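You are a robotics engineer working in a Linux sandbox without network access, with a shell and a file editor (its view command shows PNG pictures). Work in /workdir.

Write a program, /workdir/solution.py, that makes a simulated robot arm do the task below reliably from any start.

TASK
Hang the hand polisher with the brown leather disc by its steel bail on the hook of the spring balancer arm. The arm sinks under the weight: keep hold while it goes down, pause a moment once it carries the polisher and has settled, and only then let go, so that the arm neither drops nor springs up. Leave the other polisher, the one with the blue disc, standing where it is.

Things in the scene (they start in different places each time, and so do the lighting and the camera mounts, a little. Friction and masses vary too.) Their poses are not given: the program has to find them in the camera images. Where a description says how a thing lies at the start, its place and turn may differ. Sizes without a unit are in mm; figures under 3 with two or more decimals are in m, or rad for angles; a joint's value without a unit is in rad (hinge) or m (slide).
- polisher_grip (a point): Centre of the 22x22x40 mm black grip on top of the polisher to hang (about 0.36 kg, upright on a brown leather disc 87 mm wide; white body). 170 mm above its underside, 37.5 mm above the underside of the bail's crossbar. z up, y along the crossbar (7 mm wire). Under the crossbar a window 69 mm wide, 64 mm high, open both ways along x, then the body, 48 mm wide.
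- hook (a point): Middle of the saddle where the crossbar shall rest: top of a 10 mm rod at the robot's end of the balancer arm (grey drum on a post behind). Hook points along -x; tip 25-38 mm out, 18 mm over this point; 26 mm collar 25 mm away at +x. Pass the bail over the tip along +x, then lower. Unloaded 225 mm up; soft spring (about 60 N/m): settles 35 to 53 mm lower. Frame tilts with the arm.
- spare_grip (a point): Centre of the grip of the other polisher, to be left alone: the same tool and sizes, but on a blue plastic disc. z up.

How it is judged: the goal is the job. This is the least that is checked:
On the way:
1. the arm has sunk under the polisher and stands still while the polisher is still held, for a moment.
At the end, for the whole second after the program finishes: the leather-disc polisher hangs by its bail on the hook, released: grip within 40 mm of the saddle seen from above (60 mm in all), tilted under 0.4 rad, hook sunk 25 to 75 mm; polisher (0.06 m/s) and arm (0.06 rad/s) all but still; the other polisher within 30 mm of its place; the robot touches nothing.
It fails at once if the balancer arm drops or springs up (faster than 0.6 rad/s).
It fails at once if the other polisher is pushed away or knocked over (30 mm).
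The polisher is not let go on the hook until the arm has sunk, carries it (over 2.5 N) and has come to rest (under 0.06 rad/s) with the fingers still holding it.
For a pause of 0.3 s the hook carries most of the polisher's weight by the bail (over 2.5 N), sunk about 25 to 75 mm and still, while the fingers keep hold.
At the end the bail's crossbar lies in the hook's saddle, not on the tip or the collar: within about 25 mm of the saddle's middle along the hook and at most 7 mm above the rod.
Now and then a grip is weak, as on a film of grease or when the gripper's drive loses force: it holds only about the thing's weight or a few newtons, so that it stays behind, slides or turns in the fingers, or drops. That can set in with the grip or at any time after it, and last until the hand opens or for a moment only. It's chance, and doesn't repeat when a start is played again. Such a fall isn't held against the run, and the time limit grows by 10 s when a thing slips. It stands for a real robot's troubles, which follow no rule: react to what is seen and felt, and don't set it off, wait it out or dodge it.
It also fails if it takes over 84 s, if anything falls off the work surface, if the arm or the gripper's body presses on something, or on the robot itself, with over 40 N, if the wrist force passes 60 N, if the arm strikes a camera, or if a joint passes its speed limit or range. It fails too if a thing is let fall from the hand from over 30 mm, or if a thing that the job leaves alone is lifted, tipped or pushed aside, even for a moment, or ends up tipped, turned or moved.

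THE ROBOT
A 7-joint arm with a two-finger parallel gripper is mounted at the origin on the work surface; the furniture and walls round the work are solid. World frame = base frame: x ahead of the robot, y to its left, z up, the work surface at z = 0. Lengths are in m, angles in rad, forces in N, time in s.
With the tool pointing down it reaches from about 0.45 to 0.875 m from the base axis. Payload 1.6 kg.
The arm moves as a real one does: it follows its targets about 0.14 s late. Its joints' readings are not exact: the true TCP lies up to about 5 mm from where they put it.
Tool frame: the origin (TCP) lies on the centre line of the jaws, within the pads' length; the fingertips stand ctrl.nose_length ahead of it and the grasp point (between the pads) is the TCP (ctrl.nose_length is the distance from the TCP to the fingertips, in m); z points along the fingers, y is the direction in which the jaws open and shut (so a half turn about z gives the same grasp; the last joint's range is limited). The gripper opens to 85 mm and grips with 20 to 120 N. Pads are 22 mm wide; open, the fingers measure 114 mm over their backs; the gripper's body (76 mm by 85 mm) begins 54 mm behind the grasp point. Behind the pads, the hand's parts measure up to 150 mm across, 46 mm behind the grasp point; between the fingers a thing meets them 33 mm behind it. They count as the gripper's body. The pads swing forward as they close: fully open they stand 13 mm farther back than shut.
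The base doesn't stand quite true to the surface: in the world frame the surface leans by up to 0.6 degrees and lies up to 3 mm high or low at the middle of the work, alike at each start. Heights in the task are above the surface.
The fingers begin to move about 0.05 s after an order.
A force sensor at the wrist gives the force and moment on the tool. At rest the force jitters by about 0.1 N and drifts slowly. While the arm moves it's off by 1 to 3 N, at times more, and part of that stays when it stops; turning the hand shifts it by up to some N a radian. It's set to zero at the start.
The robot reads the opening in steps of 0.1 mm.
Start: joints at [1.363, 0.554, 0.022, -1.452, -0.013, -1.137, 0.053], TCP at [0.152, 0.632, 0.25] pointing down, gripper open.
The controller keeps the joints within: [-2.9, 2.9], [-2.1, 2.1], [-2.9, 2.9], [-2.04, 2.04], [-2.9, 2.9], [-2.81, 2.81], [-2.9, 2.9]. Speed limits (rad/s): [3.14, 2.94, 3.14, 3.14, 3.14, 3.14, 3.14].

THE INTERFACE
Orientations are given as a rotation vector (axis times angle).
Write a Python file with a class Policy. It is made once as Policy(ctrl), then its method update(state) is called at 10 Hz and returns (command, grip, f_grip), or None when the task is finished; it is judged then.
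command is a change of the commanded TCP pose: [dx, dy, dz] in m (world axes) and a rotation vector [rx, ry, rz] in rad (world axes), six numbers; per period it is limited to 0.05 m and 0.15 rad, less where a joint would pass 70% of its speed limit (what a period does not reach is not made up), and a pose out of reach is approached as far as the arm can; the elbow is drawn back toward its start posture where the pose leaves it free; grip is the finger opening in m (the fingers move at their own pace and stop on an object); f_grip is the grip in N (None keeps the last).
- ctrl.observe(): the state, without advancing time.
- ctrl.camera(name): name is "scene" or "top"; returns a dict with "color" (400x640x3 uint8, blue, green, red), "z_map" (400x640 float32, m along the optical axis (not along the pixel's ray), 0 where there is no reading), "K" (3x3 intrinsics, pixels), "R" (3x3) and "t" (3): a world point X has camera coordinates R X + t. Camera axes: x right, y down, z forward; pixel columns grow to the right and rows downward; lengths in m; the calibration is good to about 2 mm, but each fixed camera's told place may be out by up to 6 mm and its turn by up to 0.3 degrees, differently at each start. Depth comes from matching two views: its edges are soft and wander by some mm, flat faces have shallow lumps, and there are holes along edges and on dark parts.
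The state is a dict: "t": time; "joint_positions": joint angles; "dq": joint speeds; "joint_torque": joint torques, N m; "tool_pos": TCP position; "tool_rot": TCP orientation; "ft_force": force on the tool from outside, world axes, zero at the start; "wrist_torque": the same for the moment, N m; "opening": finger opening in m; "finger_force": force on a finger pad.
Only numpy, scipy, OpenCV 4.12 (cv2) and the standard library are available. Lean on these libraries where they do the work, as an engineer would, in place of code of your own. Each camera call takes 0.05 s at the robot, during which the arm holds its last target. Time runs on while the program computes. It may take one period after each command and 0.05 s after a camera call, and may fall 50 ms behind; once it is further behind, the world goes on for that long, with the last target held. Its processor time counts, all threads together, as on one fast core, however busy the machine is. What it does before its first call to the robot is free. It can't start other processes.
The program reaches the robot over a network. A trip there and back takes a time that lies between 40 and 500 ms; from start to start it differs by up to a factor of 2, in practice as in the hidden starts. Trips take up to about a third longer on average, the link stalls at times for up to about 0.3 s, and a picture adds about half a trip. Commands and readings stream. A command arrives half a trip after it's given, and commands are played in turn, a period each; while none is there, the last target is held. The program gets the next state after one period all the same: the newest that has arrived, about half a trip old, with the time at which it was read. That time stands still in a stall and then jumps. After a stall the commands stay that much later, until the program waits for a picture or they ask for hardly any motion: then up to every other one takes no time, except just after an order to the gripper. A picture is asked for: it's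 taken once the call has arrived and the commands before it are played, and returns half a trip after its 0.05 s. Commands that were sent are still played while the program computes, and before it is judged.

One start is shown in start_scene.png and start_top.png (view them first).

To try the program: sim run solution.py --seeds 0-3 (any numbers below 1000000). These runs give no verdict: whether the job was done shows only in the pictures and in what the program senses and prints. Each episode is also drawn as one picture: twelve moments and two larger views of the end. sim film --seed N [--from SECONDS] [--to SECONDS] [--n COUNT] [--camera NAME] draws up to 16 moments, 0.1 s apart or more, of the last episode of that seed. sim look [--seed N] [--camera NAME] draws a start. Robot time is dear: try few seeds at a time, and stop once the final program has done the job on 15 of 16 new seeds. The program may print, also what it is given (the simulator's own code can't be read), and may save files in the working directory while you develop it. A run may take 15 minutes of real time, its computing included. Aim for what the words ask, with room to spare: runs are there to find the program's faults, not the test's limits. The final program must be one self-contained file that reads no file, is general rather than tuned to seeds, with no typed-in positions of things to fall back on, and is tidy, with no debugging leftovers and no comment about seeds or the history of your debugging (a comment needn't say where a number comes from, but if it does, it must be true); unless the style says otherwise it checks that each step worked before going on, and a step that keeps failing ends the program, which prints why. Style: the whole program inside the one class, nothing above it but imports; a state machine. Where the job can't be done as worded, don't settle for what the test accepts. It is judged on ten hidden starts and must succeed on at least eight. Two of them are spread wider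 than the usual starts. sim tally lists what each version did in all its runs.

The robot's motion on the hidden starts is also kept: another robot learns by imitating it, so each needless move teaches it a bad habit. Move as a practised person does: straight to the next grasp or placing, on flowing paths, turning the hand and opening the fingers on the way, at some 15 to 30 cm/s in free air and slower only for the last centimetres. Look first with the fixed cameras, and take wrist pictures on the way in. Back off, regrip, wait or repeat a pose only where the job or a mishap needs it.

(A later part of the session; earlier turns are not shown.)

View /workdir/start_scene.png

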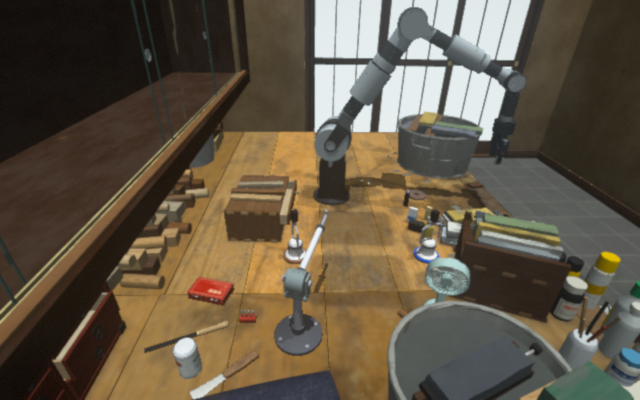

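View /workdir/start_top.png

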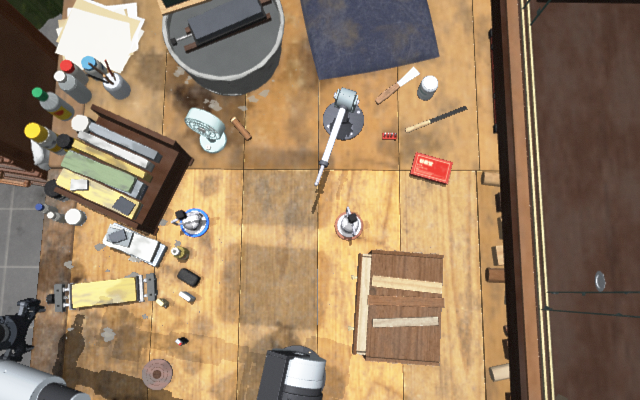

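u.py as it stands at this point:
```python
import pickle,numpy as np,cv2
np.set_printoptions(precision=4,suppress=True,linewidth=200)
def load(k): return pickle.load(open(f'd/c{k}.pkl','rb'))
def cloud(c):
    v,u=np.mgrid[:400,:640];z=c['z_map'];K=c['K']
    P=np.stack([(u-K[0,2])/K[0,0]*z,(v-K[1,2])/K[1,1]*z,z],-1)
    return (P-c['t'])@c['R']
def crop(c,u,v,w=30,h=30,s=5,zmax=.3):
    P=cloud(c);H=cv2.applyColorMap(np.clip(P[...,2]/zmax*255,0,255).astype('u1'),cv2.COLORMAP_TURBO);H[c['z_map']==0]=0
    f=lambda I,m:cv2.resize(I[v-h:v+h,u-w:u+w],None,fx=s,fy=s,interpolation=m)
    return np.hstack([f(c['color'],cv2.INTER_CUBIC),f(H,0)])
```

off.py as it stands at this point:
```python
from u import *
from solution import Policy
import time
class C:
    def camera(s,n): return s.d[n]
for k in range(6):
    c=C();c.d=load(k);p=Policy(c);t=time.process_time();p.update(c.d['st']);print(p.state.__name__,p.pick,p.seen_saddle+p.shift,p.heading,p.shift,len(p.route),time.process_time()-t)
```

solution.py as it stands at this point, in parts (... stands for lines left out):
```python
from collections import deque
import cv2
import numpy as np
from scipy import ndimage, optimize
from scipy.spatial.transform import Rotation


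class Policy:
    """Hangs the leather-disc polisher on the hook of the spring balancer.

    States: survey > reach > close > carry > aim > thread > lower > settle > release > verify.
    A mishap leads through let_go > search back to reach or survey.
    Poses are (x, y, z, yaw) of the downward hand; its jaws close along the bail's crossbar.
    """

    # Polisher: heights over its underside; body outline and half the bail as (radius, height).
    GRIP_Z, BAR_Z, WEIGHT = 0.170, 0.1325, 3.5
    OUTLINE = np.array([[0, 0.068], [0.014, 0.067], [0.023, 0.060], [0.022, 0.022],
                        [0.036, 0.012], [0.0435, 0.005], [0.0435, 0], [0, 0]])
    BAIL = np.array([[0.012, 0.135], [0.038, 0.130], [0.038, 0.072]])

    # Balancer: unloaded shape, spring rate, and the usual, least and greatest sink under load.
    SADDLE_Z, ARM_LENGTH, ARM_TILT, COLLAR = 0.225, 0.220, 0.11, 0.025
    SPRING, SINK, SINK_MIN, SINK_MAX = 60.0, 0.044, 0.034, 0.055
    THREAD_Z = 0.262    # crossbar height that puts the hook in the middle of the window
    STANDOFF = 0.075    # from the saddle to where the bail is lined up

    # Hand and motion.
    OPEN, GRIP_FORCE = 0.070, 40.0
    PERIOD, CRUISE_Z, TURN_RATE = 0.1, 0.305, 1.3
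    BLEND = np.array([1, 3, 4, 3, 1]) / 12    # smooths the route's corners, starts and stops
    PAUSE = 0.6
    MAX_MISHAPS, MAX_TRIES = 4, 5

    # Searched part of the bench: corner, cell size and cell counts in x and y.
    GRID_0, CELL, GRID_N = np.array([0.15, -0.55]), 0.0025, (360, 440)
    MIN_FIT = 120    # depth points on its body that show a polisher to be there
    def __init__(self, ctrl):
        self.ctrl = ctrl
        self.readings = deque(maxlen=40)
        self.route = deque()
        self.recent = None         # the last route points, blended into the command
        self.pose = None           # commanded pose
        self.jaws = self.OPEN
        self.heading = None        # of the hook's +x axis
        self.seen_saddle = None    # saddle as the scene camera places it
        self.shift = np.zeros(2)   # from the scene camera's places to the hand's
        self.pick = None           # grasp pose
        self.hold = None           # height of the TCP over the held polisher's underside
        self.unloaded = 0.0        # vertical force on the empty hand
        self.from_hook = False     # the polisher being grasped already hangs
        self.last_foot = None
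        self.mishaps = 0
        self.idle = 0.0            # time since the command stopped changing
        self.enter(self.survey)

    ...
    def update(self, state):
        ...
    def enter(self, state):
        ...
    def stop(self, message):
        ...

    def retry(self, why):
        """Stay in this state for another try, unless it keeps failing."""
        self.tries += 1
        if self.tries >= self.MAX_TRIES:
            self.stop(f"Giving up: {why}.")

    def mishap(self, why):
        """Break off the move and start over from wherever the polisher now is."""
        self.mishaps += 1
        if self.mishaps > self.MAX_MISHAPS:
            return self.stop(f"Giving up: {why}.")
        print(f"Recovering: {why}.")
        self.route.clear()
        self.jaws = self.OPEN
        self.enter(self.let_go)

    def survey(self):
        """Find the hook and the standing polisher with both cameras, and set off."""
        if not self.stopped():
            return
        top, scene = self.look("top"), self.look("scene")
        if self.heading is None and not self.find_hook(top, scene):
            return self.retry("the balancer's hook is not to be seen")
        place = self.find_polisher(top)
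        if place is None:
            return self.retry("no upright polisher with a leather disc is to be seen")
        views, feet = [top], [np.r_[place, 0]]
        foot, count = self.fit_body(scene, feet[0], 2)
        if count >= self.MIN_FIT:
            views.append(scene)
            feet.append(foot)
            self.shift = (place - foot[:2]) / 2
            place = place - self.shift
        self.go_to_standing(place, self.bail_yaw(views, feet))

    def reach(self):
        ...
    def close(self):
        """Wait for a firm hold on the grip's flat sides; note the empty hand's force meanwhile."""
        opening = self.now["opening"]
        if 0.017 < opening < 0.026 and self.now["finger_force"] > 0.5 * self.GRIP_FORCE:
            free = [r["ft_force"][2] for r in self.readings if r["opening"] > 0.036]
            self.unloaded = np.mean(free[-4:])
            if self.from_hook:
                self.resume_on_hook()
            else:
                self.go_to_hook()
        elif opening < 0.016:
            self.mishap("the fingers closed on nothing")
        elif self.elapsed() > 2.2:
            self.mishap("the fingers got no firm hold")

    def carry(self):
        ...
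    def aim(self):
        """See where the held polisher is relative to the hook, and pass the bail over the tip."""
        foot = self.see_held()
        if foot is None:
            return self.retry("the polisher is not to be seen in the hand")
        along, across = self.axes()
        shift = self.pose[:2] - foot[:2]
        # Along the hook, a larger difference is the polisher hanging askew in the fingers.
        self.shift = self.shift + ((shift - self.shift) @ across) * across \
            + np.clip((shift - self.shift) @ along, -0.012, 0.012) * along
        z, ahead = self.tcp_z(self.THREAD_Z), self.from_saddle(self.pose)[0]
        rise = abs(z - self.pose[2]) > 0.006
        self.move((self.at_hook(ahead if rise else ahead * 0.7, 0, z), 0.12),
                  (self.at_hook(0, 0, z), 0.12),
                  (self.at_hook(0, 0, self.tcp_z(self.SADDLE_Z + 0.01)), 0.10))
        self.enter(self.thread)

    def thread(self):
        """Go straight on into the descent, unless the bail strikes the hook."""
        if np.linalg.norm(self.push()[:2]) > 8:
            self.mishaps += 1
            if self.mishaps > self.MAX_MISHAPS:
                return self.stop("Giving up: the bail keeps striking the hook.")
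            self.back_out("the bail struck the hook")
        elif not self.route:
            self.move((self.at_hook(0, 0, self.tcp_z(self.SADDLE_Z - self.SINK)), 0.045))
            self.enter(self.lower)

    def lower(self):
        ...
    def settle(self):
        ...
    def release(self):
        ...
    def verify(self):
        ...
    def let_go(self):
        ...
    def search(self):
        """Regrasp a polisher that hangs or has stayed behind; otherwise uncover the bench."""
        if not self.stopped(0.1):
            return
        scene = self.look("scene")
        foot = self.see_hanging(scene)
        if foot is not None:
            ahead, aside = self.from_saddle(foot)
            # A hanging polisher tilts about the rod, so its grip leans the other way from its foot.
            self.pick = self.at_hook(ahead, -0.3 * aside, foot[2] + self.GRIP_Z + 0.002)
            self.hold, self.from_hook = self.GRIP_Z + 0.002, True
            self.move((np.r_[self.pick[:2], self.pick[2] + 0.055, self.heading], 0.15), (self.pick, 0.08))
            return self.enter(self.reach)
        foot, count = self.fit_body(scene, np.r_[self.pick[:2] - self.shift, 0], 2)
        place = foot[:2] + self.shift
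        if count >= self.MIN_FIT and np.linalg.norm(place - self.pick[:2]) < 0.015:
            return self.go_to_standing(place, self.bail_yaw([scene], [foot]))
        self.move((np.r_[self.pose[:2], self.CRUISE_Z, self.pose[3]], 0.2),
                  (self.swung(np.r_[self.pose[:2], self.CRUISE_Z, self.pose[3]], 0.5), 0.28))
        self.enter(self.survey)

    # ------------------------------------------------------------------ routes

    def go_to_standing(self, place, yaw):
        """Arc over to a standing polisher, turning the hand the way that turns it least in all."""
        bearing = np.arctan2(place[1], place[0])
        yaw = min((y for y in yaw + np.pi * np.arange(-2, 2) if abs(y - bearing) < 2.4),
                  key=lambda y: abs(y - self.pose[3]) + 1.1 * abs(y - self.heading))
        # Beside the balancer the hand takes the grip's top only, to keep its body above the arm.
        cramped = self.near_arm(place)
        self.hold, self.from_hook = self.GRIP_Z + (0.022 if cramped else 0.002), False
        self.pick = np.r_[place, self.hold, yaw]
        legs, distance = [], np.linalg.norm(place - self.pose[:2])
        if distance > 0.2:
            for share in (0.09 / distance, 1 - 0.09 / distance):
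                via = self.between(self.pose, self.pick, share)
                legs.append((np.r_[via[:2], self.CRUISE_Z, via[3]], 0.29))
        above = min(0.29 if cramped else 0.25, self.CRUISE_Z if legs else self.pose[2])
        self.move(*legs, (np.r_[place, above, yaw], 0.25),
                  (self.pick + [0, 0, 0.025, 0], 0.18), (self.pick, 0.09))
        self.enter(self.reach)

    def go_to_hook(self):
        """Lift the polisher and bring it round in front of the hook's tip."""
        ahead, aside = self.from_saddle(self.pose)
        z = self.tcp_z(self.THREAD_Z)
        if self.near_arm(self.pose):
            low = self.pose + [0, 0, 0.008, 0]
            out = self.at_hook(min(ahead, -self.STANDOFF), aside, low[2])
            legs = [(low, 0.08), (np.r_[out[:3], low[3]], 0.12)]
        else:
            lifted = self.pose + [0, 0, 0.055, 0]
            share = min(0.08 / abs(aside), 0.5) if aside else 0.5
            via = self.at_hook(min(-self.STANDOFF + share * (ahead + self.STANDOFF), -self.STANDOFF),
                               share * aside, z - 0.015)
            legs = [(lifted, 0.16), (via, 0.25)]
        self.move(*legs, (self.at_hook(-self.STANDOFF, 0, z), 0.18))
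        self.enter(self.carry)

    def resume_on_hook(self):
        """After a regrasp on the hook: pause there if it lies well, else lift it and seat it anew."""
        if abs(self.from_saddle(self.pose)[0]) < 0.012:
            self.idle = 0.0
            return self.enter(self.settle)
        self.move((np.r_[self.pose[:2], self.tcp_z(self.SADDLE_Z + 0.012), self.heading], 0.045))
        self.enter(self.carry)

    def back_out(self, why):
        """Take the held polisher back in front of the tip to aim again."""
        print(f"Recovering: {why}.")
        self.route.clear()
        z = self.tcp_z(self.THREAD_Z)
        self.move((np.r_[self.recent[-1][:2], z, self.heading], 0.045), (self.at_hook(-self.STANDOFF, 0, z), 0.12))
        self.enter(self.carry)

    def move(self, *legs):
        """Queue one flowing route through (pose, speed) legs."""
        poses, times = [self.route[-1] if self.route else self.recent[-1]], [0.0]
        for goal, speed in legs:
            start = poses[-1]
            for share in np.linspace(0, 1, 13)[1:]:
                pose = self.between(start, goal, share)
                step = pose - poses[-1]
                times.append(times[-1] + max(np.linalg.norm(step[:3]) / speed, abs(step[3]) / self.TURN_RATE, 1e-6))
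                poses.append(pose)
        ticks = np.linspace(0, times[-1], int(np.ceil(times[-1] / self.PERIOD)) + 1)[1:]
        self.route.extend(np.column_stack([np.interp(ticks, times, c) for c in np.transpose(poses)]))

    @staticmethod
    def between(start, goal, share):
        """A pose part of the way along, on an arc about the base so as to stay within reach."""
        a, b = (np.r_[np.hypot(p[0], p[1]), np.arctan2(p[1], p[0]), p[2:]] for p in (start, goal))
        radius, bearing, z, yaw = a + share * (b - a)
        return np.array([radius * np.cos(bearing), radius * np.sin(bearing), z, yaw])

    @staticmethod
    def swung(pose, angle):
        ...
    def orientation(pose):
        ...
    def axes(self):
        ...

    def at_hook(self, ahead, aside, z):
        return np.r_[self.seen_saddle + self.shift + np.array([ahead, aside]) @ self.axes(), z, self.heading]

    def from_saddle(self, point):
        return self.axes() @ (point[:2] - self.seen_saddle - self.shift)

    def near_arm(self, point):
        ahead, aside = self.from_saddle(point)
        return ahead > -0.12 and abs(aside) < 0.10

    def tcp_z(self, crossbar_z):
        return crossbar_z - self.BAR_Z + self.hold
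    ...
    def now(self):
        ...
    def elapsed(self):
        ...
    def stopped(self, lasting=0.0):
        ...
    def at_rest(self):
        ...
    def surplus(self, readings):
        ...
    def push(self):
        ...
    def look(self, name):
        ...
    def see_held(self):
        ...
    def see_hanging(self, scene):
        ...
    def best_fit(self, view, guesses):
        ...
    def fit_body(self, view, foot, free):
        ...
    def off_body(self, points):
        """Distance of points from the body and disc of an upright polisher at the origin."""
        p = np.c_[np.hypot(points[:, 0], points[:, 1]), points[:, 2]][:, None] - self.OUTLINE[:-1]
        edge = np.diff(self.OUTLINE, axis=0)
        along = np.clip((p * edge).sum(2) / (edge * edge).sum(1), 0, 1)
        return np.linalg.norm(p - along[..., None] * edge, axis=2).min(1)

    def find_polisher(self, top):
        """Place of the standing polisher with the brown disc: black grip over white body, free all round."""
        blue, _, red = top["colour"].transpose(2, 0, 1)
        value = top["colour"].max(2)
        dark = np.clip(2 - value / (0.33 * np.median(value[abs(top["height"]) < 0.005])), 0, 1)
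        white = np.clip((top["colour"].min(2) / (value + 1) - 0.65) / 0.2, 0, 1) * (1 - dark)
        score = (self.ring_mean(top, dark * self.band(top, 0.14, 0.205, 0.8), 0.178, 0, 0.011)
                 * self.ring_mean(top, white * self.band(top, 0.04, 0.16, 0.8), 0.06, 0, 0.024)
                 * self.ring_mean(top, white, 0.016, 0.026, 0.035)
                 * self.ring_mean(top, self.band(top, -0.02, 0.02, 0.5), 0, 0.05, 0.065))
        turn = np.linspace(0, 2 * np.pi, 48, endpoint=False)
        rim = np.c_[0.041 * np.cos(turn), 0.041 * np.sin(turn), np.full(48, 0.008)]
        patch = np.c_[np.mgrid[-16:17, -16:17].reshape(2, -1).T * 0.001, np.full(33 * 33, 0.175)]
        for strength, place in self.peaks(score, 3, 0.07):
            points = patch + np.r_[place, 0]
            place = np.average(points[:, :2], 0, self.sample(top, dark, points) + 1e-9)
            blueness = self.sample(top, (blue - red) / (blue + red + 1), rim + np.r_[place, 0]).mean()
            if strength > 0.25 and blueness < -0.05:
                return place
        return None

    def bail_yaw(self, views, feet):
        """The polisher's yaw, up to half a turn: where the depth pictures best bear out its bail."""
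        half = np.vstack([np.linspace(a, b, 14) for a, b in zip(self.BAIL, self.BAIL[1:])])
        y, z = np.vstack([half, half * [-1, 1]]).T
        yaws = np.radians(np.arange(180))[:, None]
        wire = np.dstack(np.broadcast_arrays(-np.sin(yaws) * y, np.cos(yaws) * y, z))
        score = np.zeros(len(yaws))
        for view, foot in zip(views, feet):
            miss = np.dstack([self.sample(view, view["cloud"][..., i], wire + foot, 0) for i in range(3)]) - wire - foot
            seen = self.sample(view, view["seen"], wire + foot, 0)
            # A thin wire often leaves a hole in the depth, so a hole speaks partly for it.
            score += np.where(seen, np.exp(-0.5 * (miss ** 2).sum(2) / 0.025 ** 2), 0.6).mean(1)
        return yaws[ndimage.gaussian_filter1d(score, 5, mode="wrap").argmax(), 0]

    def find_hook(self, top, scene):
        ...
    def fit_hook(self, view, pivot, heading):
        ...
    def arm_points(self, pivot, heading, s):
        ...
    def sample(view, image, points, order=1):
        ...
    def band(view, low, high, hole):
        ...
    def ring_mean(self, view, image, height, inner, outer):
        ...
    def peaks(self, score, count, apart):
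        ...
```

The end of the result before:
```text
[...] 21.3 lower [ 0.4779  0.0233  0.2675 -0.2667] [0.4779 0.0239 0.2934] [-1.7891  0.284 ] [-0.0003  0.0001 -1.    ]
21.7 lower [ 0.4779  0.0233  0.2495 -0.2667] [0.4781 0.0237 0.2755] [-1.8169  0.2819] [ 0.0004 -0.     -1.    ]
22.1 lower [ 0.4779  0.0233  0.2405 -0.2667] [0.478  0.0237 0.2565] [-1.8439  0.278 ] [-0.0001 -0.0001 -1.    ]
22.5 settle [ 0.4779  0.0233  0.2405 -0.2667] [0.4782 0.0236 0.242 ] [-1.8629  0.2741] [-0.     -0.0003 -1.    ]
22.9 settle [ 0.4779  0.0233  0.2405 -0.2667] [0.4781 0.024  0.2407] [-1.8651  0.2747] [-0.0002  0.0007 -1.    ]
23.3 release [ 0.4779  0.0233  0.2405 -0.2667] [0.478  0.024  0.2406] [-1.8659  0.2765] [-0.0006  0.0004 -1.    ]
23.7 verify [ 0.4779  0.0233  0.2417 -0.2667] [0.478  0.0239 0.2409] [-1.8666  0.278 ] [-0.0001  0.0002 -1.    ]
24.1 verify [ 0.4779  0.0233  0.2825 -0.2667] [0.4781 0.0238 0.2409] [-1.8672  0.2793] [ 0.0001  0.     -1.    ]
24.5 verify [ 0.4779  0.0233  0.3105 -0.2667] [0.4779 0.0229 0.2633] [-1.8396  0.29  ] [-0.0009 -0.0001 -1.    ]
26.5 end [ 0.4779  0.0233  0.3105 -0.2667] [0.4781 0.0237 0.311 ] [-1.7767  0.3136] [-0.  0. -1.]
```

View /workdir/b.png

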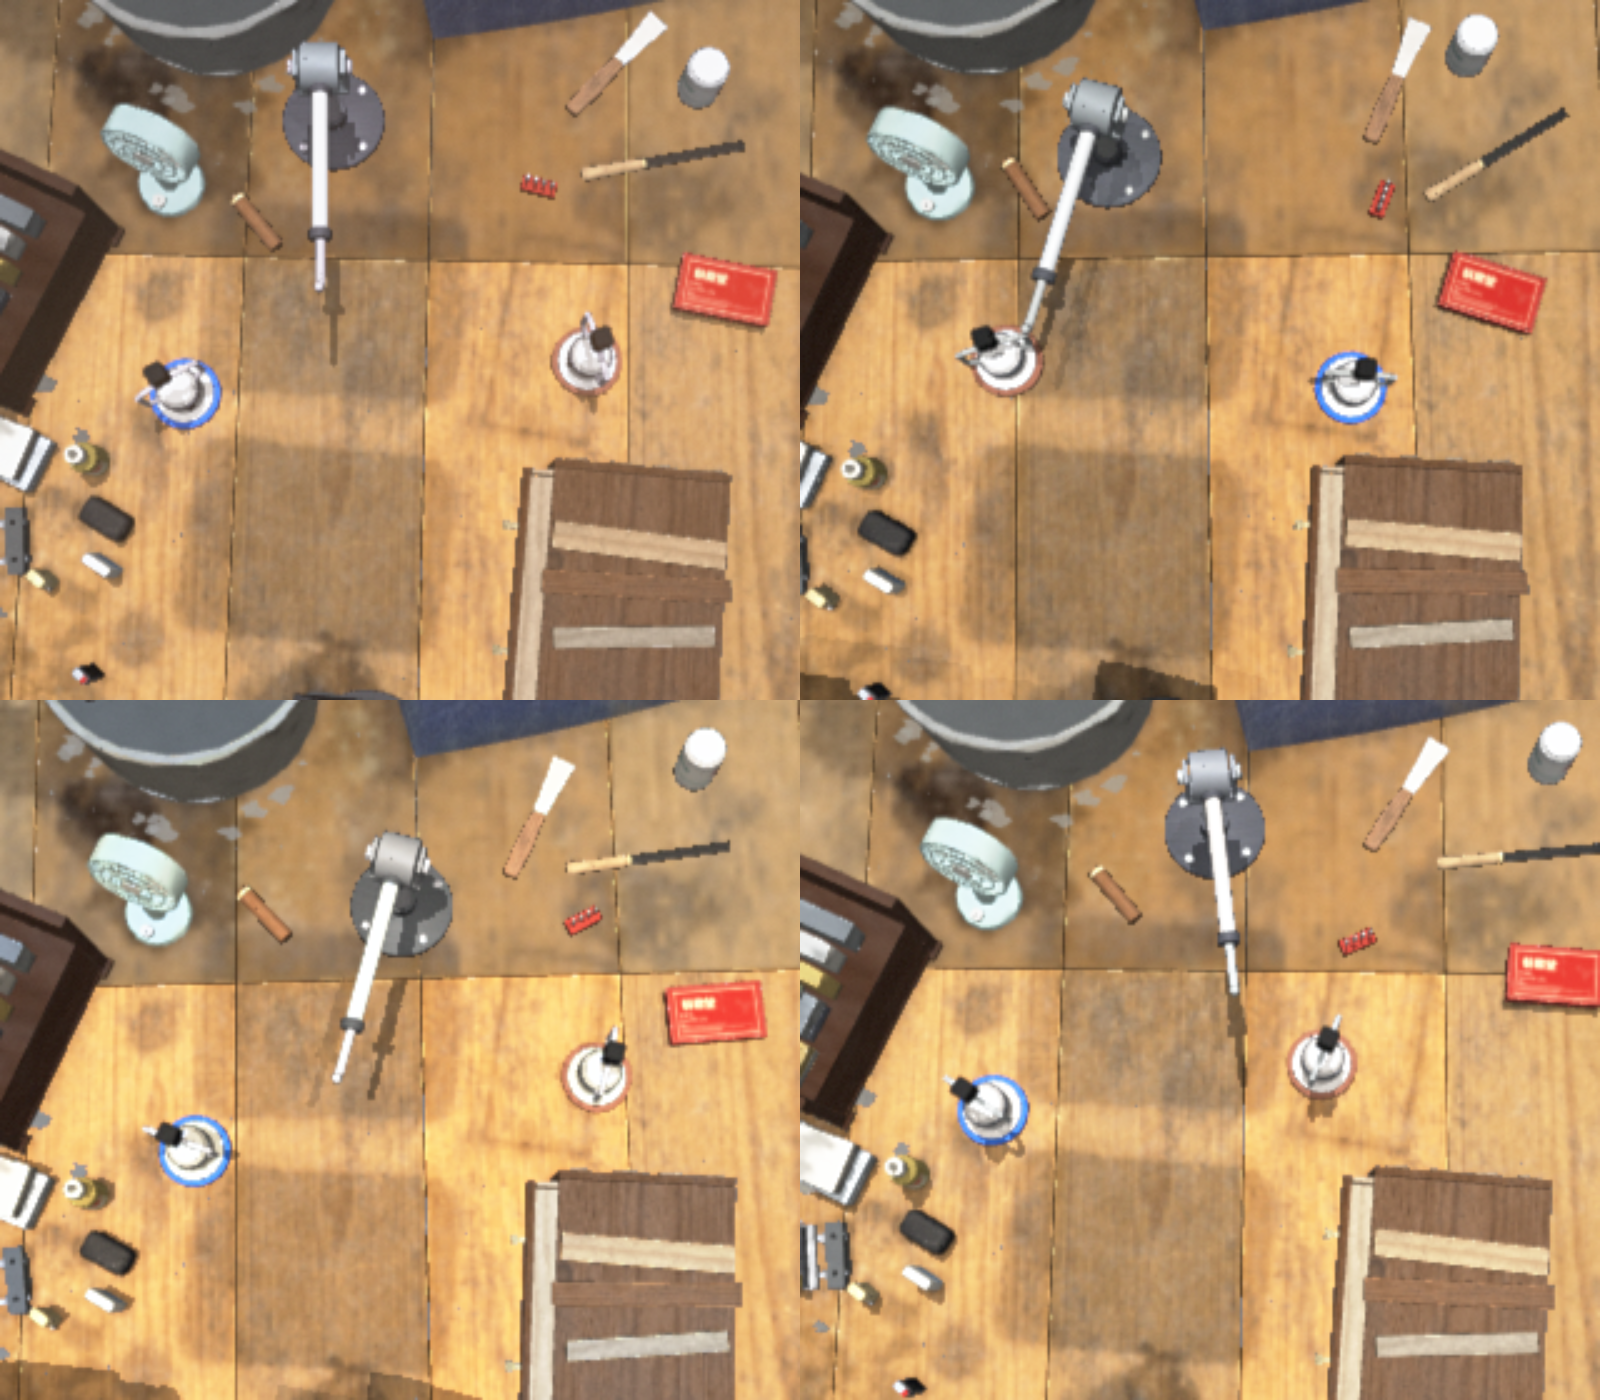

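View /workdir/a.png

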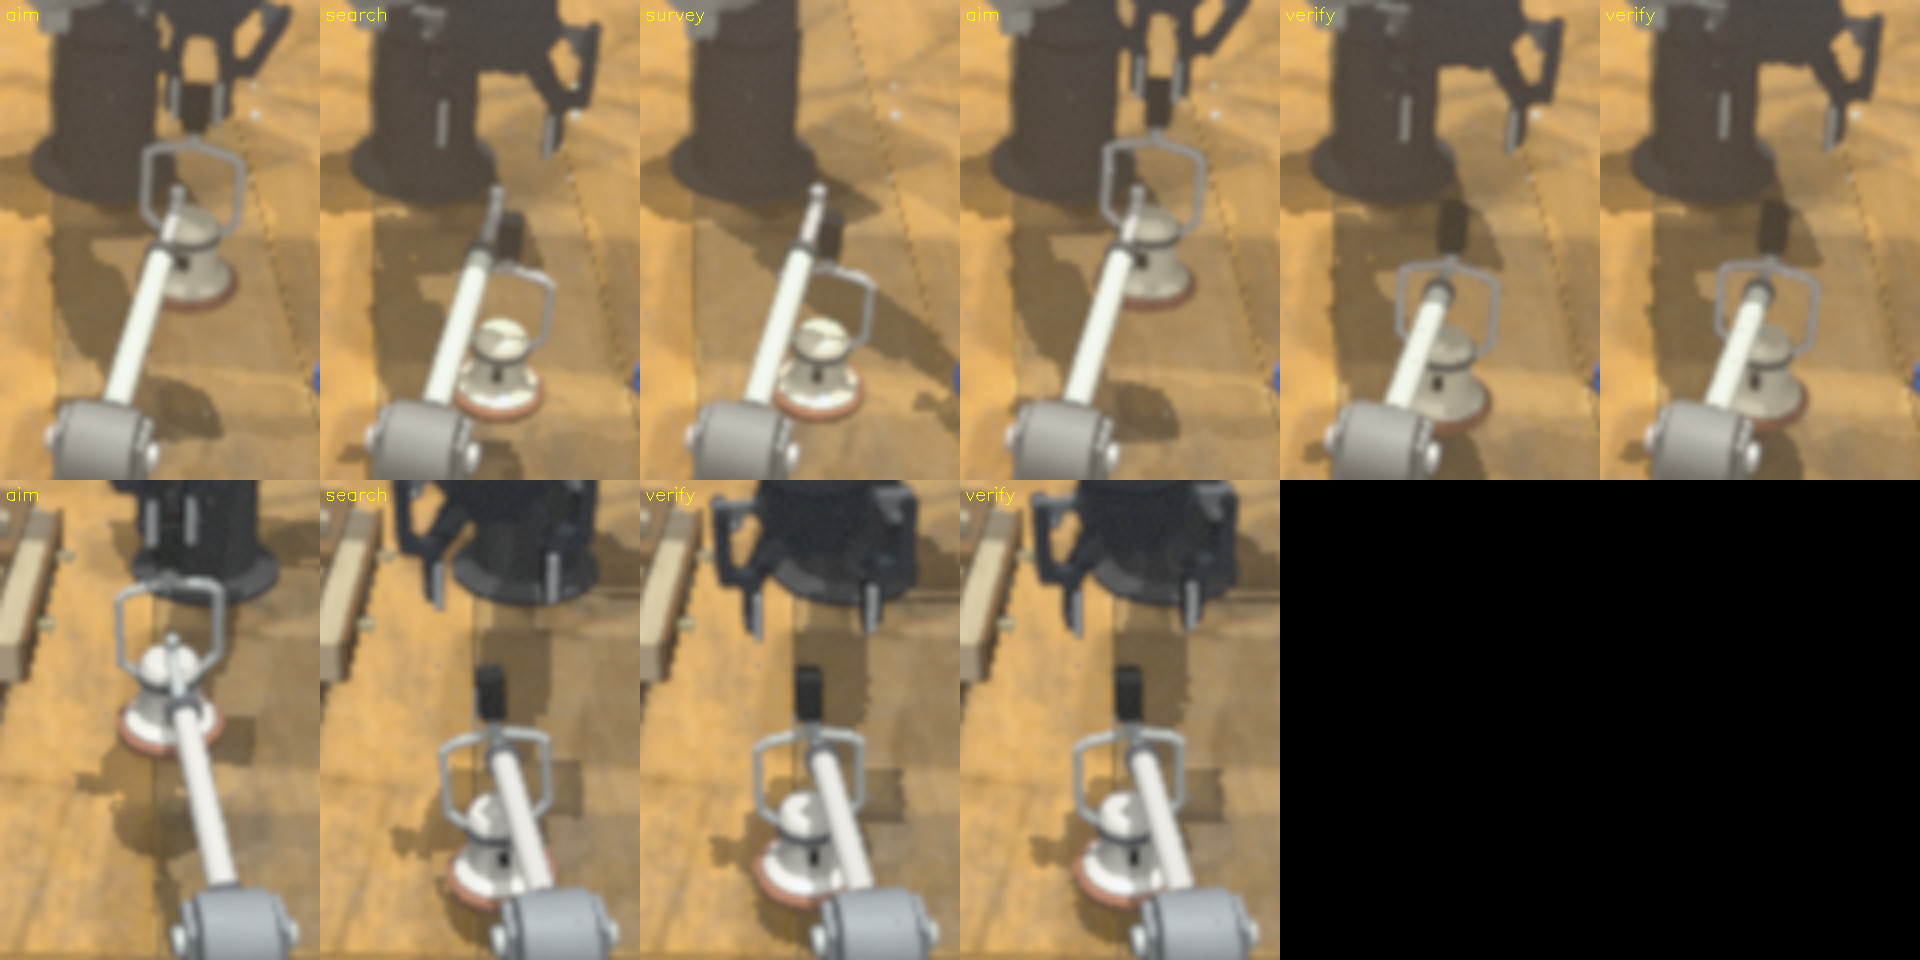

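```bash
cd /workdir; sim film --seed 8 --from 26.5 --to 28 --n 16 --camera top; sim film --help; sim look --seed 100 --camera top; python3 -c "
import cv2,glob
for f in glob.glob('pics/*'): print(f,cv2.imread(f).shape)"
```

```text
picture: /workdir/pics/part_0_8.png
usage: sim film [-h] [--seed SEED] [--from START] [--to STOP] [--n N]
                [--camera CAMERA]

options:
  -h, --help       show this help message and exit
  --seed SEED
  --from START
  --to STOP
  --n N
  --camera CAMERA
picture: /workdir/pics/look_1.png
pics/film_13_6.png (1125, 1200, 3)
pics/part_0_8.png (900, 1200, 3)
pics/film_12_2.png (1125, 1200, 3)
pics/film_8_1.png (1125, 1200, 3)
pics/film_8_0.png (1125, 1200, 3)
pics/film_14_7.png (1125, 1200, 3)
pics/film_16_9.png (1125, 1200, 3)
pics/film_12_4.png (1125, 1200, 3)
pics/look_1.png (400, 640, 3)
pics/film_12_5.png (1125, 1200, 3)
pics/film_15_8.png (1125, 1200, 3)
pics/film_12_3.png (1125, 1200, 3)
```

```bash
cd /workdir; mkdir -p lk; for s in $(seq 100 147); do f=$(sim look --seed $s --camera top | awk '{print $2}'); mv $f lk/$s.png; done; python3 - <<'E'
import cv2,numpy as np
I=[cv2.imread(f'lk/{s}.png')[70:290,170:450] for s in range(100,148)]
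for k,i in enumerate(I): I[k]=cv2.putText(i.copy(),str(100+k),(3,210),0,.5,(0,0,255),2)
cv2.imwrite('a.png',np.vstack([np.hstack(I[i:i+7]+[I[0]*0]*(7-len(I[i:i+7]))) for i in range(0,48,7)]))
E
cat > sw.py <<'E'
from u import *
import sys
for f in sys.argv[1:]:
    L,P=pickle.load(open(f,'rb'));V=[p for p in P if p[0]=='verify'];im=V[0][2];c=V[0][3]
    def pr(z):
        q=im['K']@(im['R']@np.r_[c[:2]+[.01,0],z]+im['t']);return q[:2]/q[2]
    g=[cv2.cvtColor(v[2]['color'],6) for v in V];print(f)
    pts=np.float32([pr(.06)+[-10,0],pr(.06)+[10,0],pr(.11),pr(.22)])
    for a in g[1:]: print((cv2.calcOpticalFlowPyrLK(g[0],a,pts,None,winSize=(13,13),maxLevel=1)[0]-pts).round(2).tolist())
E
python3 sw.py l/r*.pkl | sed -E 's/([0-9]\.[0-9]{2})[0-9]+/\1/g'
```

View /workdir/a.png

```text
l/r2282.pkl
[[-0.14, -0.05], [-0.10, -0.23], [-0.07, -0.03], [0.07, 0.00]]
l/r24546.pkl
[[0.03, -0.02], [-0.81, -0.31], [0.11, -0.34], [0.21, 0.18]]
[[0.02, -0.12], [-2.32, -0.66], [0.28, -0.75], [0.61, 0.46]]
[[0.02, -0.14], [-2.29, -0.66], [0.27, -0.75], [0.58, 0.46]]
l/r28934.pkl
[[-0.46, -0.18], [-1.03, -0.15], [-0.43, -0.28], [0.31, 0.07]]
[[-0.74, -0.20], [-1.48, -0.25], [-0.66, -0.33], [0.43, 0.05]]
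l/r29212.pkl
[[0.00, -0.01], [0.34, -0.03], [-0.0, 0.00], [-0.17, 0.00]]
l/r29234.pkl
[[-0.05, 0.05], [-0.30, 0.12], [-0.02, -0.00], [0.05, 0.05]]
l/r3159.pkl
[[-0.00, 0.01], [0.00, -0.01], [-0.0, 0.0], [-0.01, 0.00]]
l/r36125.pkl
[[0.09, -0.03], [-0.0, -0.01], [0.0, -0.02], [-0.0, 0.0]]
l/r39210.pkl
[[0.12, 0.00], [0.28, -0.28], [0.11, -0.23], [-0.02, 0.01]]
```

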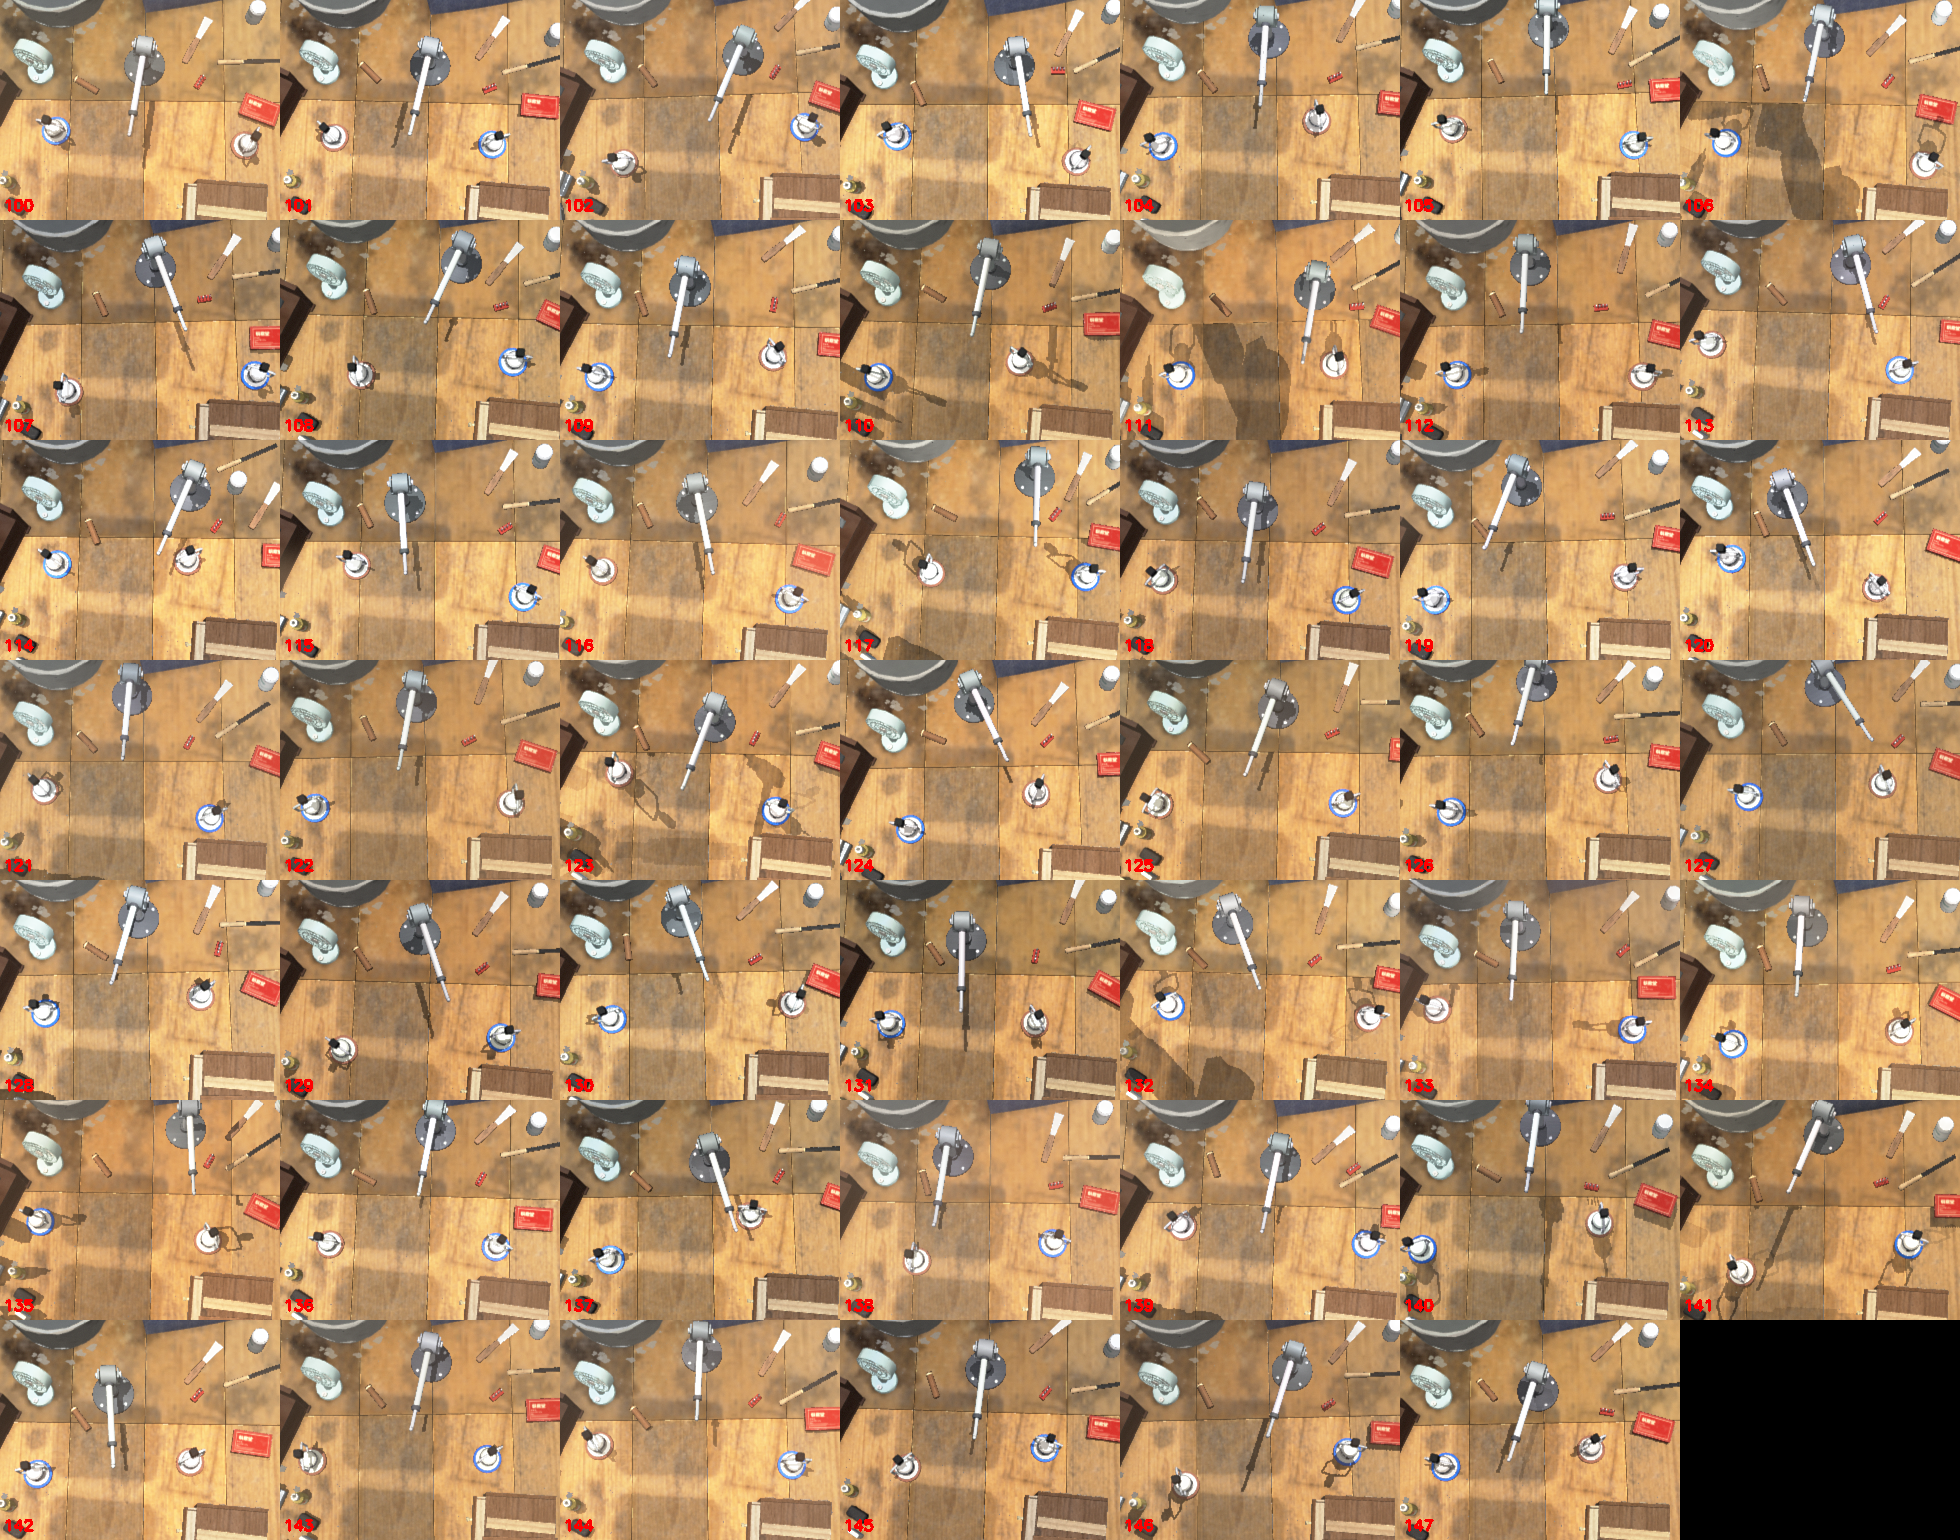

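```bash
cd /workdir; python3 - <<'E'
s=open('solution.py').read()
def rep(a,b,n=1):
    global s
    assert s.count(a)==n,(a,s.count(a)); s=s.replace(a,b)
def between(a,b,new):
    global s
    i=s.index(a);j=s.index(b,i);s=s[:i]+new+s[j:]
rep("    Poses are (x, y, z, yaw) of the downward hand; its jaws close along the bail's crossbar.\n",
    "    Poses are (x, y, z, yaw) of the downward hand. Its jaws close along the bail's crossbar,\n    or across it where the balancer's arm would be in the way.\n")
rep("ARM_TILT, COLLAR = 0.225, 0.220, 0.11, 0.025","ARM_TILT, COLLAR, TIP = 0.225, 0.220, 0.11, 0.025, 0.038")
rep("        self.pick = None           # grasp pose\n","        self.spare = None          # place of the polisher to be left alone\n        self.pick = None           # grasp pose\n        self.twist = 0.0           # yaw of the hand relative to the held polisher\n")
rep('''        place = self.find_polisher(top)
''','''        place, spare = self.find_polishers(top)
        if spare is not None:
            self.spare = spare
''')
between("        along, across = self.axes()\n        shift","        self.enter(self.thread)",'''        # A difference beyond what the calibration allows is the polisher hanging askew in the fingers.
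        self.shift = self.shift + np.clip(self.pose[:2] - foot[:2] - self.shift, -0.014, 0.014)
        z = self.line_up()[2]
        if z > self.pose[2] + 0.006:
            self.move((np.r_[self.pose[:2], z, self.pose[3]], 0.10))
        self.move((self.at_hook(0, 0, z), 0.12), (self.at_hook(0, 0, self.tcp_z(self.SADDLE_Z + 0.01)), 0.10))
''')
rep('''            self.mishaps += 1
            if self.mishaps > self.MAX_MISHAPS:
                return self.stop("Giving up: the bail keeps striking the hook.")
''','')
rep('''            self.mishaps += 1
            if self.mishaps > self.MAX_MISHAPS:
                return self.stop("Giving up: the hook does not take the weight.")
''','')
between("    def mishap(self, why):","    def survey(",'''    def may_recover(self, why):
        """Break off the current move, and end the program if mishaps keep coming."""
        self.route.clear()
        self.mishaps += 1
        if self.mishaps > self.MAX_MISHAPS:
            self.stop(f"Giving up: {why}.")
            return False
        print(f"Recovering: {why}.")
        return True

    def mishap(self, why):
        """Start over from wherever the polisher now is."""
        if self.may_recover(why):
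            self.jaws = self.OPEN
            self.enter(self.let_go)

''')
between("    def go_to_standing(","    def move(",'''    def go_to_standing(self, place, yaw):
        """Arc over to a standing polisher, turning the hand the way that turns it least in all."""
        # Close to the balancer the hand takes the grip's top only and shows the arm its narrow side.
        cramped, across = self.near_arm(place), False
        if cramped:
            gap = self.from_arm(place)
            facing = self.heading + (np.arctan2(gap[1], gap[0]) if np.linalg.norm(gap) > 0.025 else 0)
            across = abs(np.cos(yaw - facing)) < np.sqrt(0.5)
        twists = (-np.pi / 2, np.pi / 2) if across else (0.0,)
        bearing = np.arctan2(place[1], place[0])
        options = [(y, t) for t in twists for y in yaw + t + np.pi * np.arange(-2, 2) if abs(y - bearing) < 2.4]
        yaw, self.twist = min(options, key=lambda o: abs(o[0] - self.pose[3]) + 1.1 * abs(o[0] - self.heading - o[1]))
        self.hold, self.from_hook = self.GRIP_Z + (0.022 if cramped else 0.002), False
        self.jaws = self.NARROW if cramped else self.OPEN
        self.pick = np.r_[place, self.hold, yaw]

        legs, distance = [], np.linalg.norm(place - self.pose[:2])
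        if distance > 0.2:
            for share in (0.09 / distance, 1 - 0.09 / distance):
                via = self.between(self.pose, self.pick, share)
                legs.append((np.r_[via[:2], self.CRUISE_Z, via[3]], 0.29))
        above = min(0.295 if cramped else 0.25, self.CRUISE_Z if legs else self.pose[2])
        self.move(*legs, (np.r_[place, above, yaw], 0.25),
                  (self.pick + [0, 0, 0.025, 0], 0.18), (self.pick, 0.09))
        self.enter(self.reach)

    def go_to_hook(self):
        """Lift the polisher and bring it round in front of the hook's tip."""
        ahead, aside = self.from_saddle(self.pose)
        goal = self.line_up()
        if self.near_arm(self.pose) and ahead > -self.STANDOFF:
            # Draw it out from beside the arm before it rises to the hook's height.
            low = self.pose + [0, 0, 0.012, 0]
            out = self.at_hook(-self.STANDOFF, aside, low[2] + min(0.5 * abs(aside), 0.04))
            legs = [(low, 0.10), (np.r_[out[:3], low[3]], 0.16)]
        else:
            share = 0.08 / max(abs(aside), 0.16)
            via = self.at_hook(-self.STANDOFF + share * min(ahead + self.STANDOFF, 0), share * aside, goal[2] - 0.015)
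            legs = [(self.pose + [0, 0, 0.055, 0], 0.16), (via, 0.25)]
        self.move(*legs, (goal, 0.18))
        self.enter(self.carry)

    def line_up(self):
        """The pose in front of the tip; it uses the window's play to keep away from a nearby spare."""
        offset, z = np.array([-self.STANDOFF, 0.0]), self.tcp_z(self.THREAD_Z)
        if self.spare is not None:
            away = offset - self.from_saddle(self.spare)
            lack = 0.11 - np.linalg.norm(away)
            if lack > 0:
                offset += np.clip(lack * away / np.linalg.norm(away), -0.015, [0.008, 0.015])
                z += 0.008
        return self.at_hook(*offset, z)

    def resume_on_hook(self):
        """After a regrasp on the hook: pause there if it lies well, else lift it and seat it anew."""
        if abs(self.from_saddle(self.pose)[0]) < 0.012:
            self.idle = 0.0
            return self.enter(self.settle)
        self.move((np.r_[self.pose[:2], self.line_up()[2:]], 0.045))
        self.enter(self.carry)

    def back_out(self, why):
        """Take the held polisher back in front of the tip to aim again."""
        if self.may_recover(why):
            goal = self.line_up()
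            self.move((np.r_[self.recent[-1][:2], goal[2:]], 0.045), (goal, 0.12))
            self.enter(self.carry)

''')
rep("OPEN, GRIP_FORCE = 0.070, 40.0","OPEN, NARROW, GRIP_FORCE = 0.070, 0.056, 40.0")
rep('r["opening"] > 0.036]','r["opening"] > 0.034]')
rep('''            self.pick = self.at_hook(ahead, -0.3 * aside, foot[2] + self.GRIP_Z + 0.002)
            self.hold, self.from_hook = self.GRIP_Z + 0.002, True
''','''            self.hold, self.twist, self.from_hook = self.GRIP_Z + 0.002, 0.0, True
            self.pick = self.at_hook(ahead, -0.3 * aside, foot[2] + self.hold)
''')
rep('''        return np.r_[self.seen_saddle + self.shift + np.array([ahead, aside]) @ self.axes(), z, self.heading]
''','''        place = self.seen_saddle + self.shift + np.array([ahead, aside]) @ self.axes()
        return np.r_[place, z, self.heading + self.twist]
''')
between("    def near_arm(","    def tcp_z",'''    def from_arm(self, point):
        """Offset of a point from the nearest part of the balancer's arm, seen from above."""
        ahead, aside = self.from_saddle(point)
        return np.array([min(ahead + self.TIP, 0), aside])

    def near_arm(self, point):
        return np.linalg.norm(self.from_arm(point)) < 0.10

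''')
rep('''    def find_polisher(self, top):
        """Place of the standing polisher with the brown disc: black grip over white body, free all round."""''','''    def find_polishers(self, top):
        """Places of the standing polishers (black grip over white body): the brown disc's, the blue disc's."""''')
between("        for strength, place in self.peaks(score, 3, 0.07):","    def bail_yaw",'''        found = {}
        for strength, place in self.peaks(score, 3, 0.07):
            points = patch + np.r_[place, 0]
            place = np.average(points[:, :2], 0, self.sample(top, dark, points) + 1e-9)
            blueness = self.sample(top, (blue - red) / (blue + red + 1), rim + np.r_[place, 0]).mean()
            if strength > 0.25 and abs(blueness) > 0.05:
                found.setdefault("blue" if blueness > 0 else "brown", place)
        return found.get("brown"), found.get("blue")

''')
open('solution.py','w').write(s)
E
cat > f.txt <<'E'
    def verify(self):
        if not self.stopped(): return
        n=self.ev['k']=self.ev.get('k',-1)+1
        if n in (0,1,3,4,7,9,10,13,14,16,19,20,22,25,26,27,30,32):
            self.ctrl.camera('scene');self.pics[-1][2]['tt']=self.ctrl.c.observe()['t']
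        if n>=32: self.state=None
    def find_polishers(self,t):
        r=super().find_polishers(t);print(r);return r
E
python3 off.py; python3 mk.py f.txt; sim run dev.py --seeds 113 | cut -c1-300;  sim run dev.py --seeds 137 | cut -c1-300
```

```text
reach [0.4092 0.2452 0.172  1.6406] [ 0.5363 -0.0288] -0.2577568445404756 [-0.0018 -0.0015] 23 0.170346985
reach [ 0.4786  0.2358  0.172  -0.3665] [0.5737 0.0504] -0.2306468365610317 [ 0.0017 -0.0013] 25 0.14705640599999992
reach [0.3716 0.2438 0.172  1.7977] [0.5825 0.0373] -0.19095772309662803 [-0.0046  0.0046] 23 0.14797370399999998
reach [ 0.4221  0.2722  0.172  -0.4189] [0.5566 0.0339] -0.3455425238556625 [ 0.0009 -0.0006] 23 0.14325090500000015
reach [ 0.45    0.1811  0.172  -0.3142] [0.6096 0.025 ] -0.47397339987250436 [-0.0016  0.0027] 26 0.13589539100000003
reach [ 0.5216 -0.2114  0.172  -0.1396] [ 0.5873 -0.0046] -0.3474214477498503 [-0.0046  0.0024] 43 0.14281928599999993
seed 113: ran (24.07 s, 0.09 s of it while the program computed)
  peaks (forces smoothed over 0.04 s; joint_speed as a share of its limit): {'wrist_N': 4.07, 'joint_speed': 0.15}
  printed:
    (array([0.5064, 0.3085]), array([ 0.4422, -0.2725]))
      held [ 0.4823 -0.178   0.1338] pose [ 0.4843 -0.1762  0.3095  0.2846] shift [0.0041 0.0037] hold 0.1720
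      surplus 0.84 zero -0.12 sink 0.0440
       fit [ 0.5487 -0.1755  0.0485] (array([ 0.5498, -0.1776,  0.0441]), 307)
       fit [ 0.5487 -0.1755  0.0285] (array([ 0.5498, -0.1776,  0.0441]), 307)
      held [ 0.5498 -0.1776  0.0441] pose [ 0.5507 -0.1737  0.2205  0.2846] shift [0.002  0.0018] hold 0.1720
      surplus 0.04 zero -0.12 sink 0.0340
       close@3.5 carry@4.2 aim@7.2 thread@7.3 lower@8.7 settle@10.4 release@13.0 verify@13.4 end@22.4
      pick [0.5023 0.3047 0.172  0.2443] hook [ 0.5487 -0.1755] 0.2846389705156559 l/r5565.pkl
seed 113 drawn, picture: /workdir/pics/film_17_113.png
1 run
seed 137: ran (23.17 s, 0.09 s of it while the program computed)
  peaks (forces smoothed over 0.04 s; joint_speed as a share of its limit): {'wrist_N': 5.45, 'joint_speed': 0.16}
  printed:
    (array([ 0.5333, -0.1702]), array([0.4073, 0.2556]))
      held [ 0.4177 -0.1358  0.13  ] pose [ 0.4167 -0.1331  0.3215  1.8399] shift [-0.0018  0.0037] hold 0.1920
      surplus 0.33 zero -0.34 sink 0.0440
       close@5.4 carry@5.9 aim@7.9 thread@8.0 lower@9.2 settle@10.8 release@11.8 verify@12.2 end@21.5
      pick [ 0.5351 -0.1739  0.192   1.4312] hook [ 0.4907 -0.1169] 0.2691033696047069 l/r37982.pkl
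seed 137 drawn, picture: /workdir/pics/film_18_137.png
1 run
```

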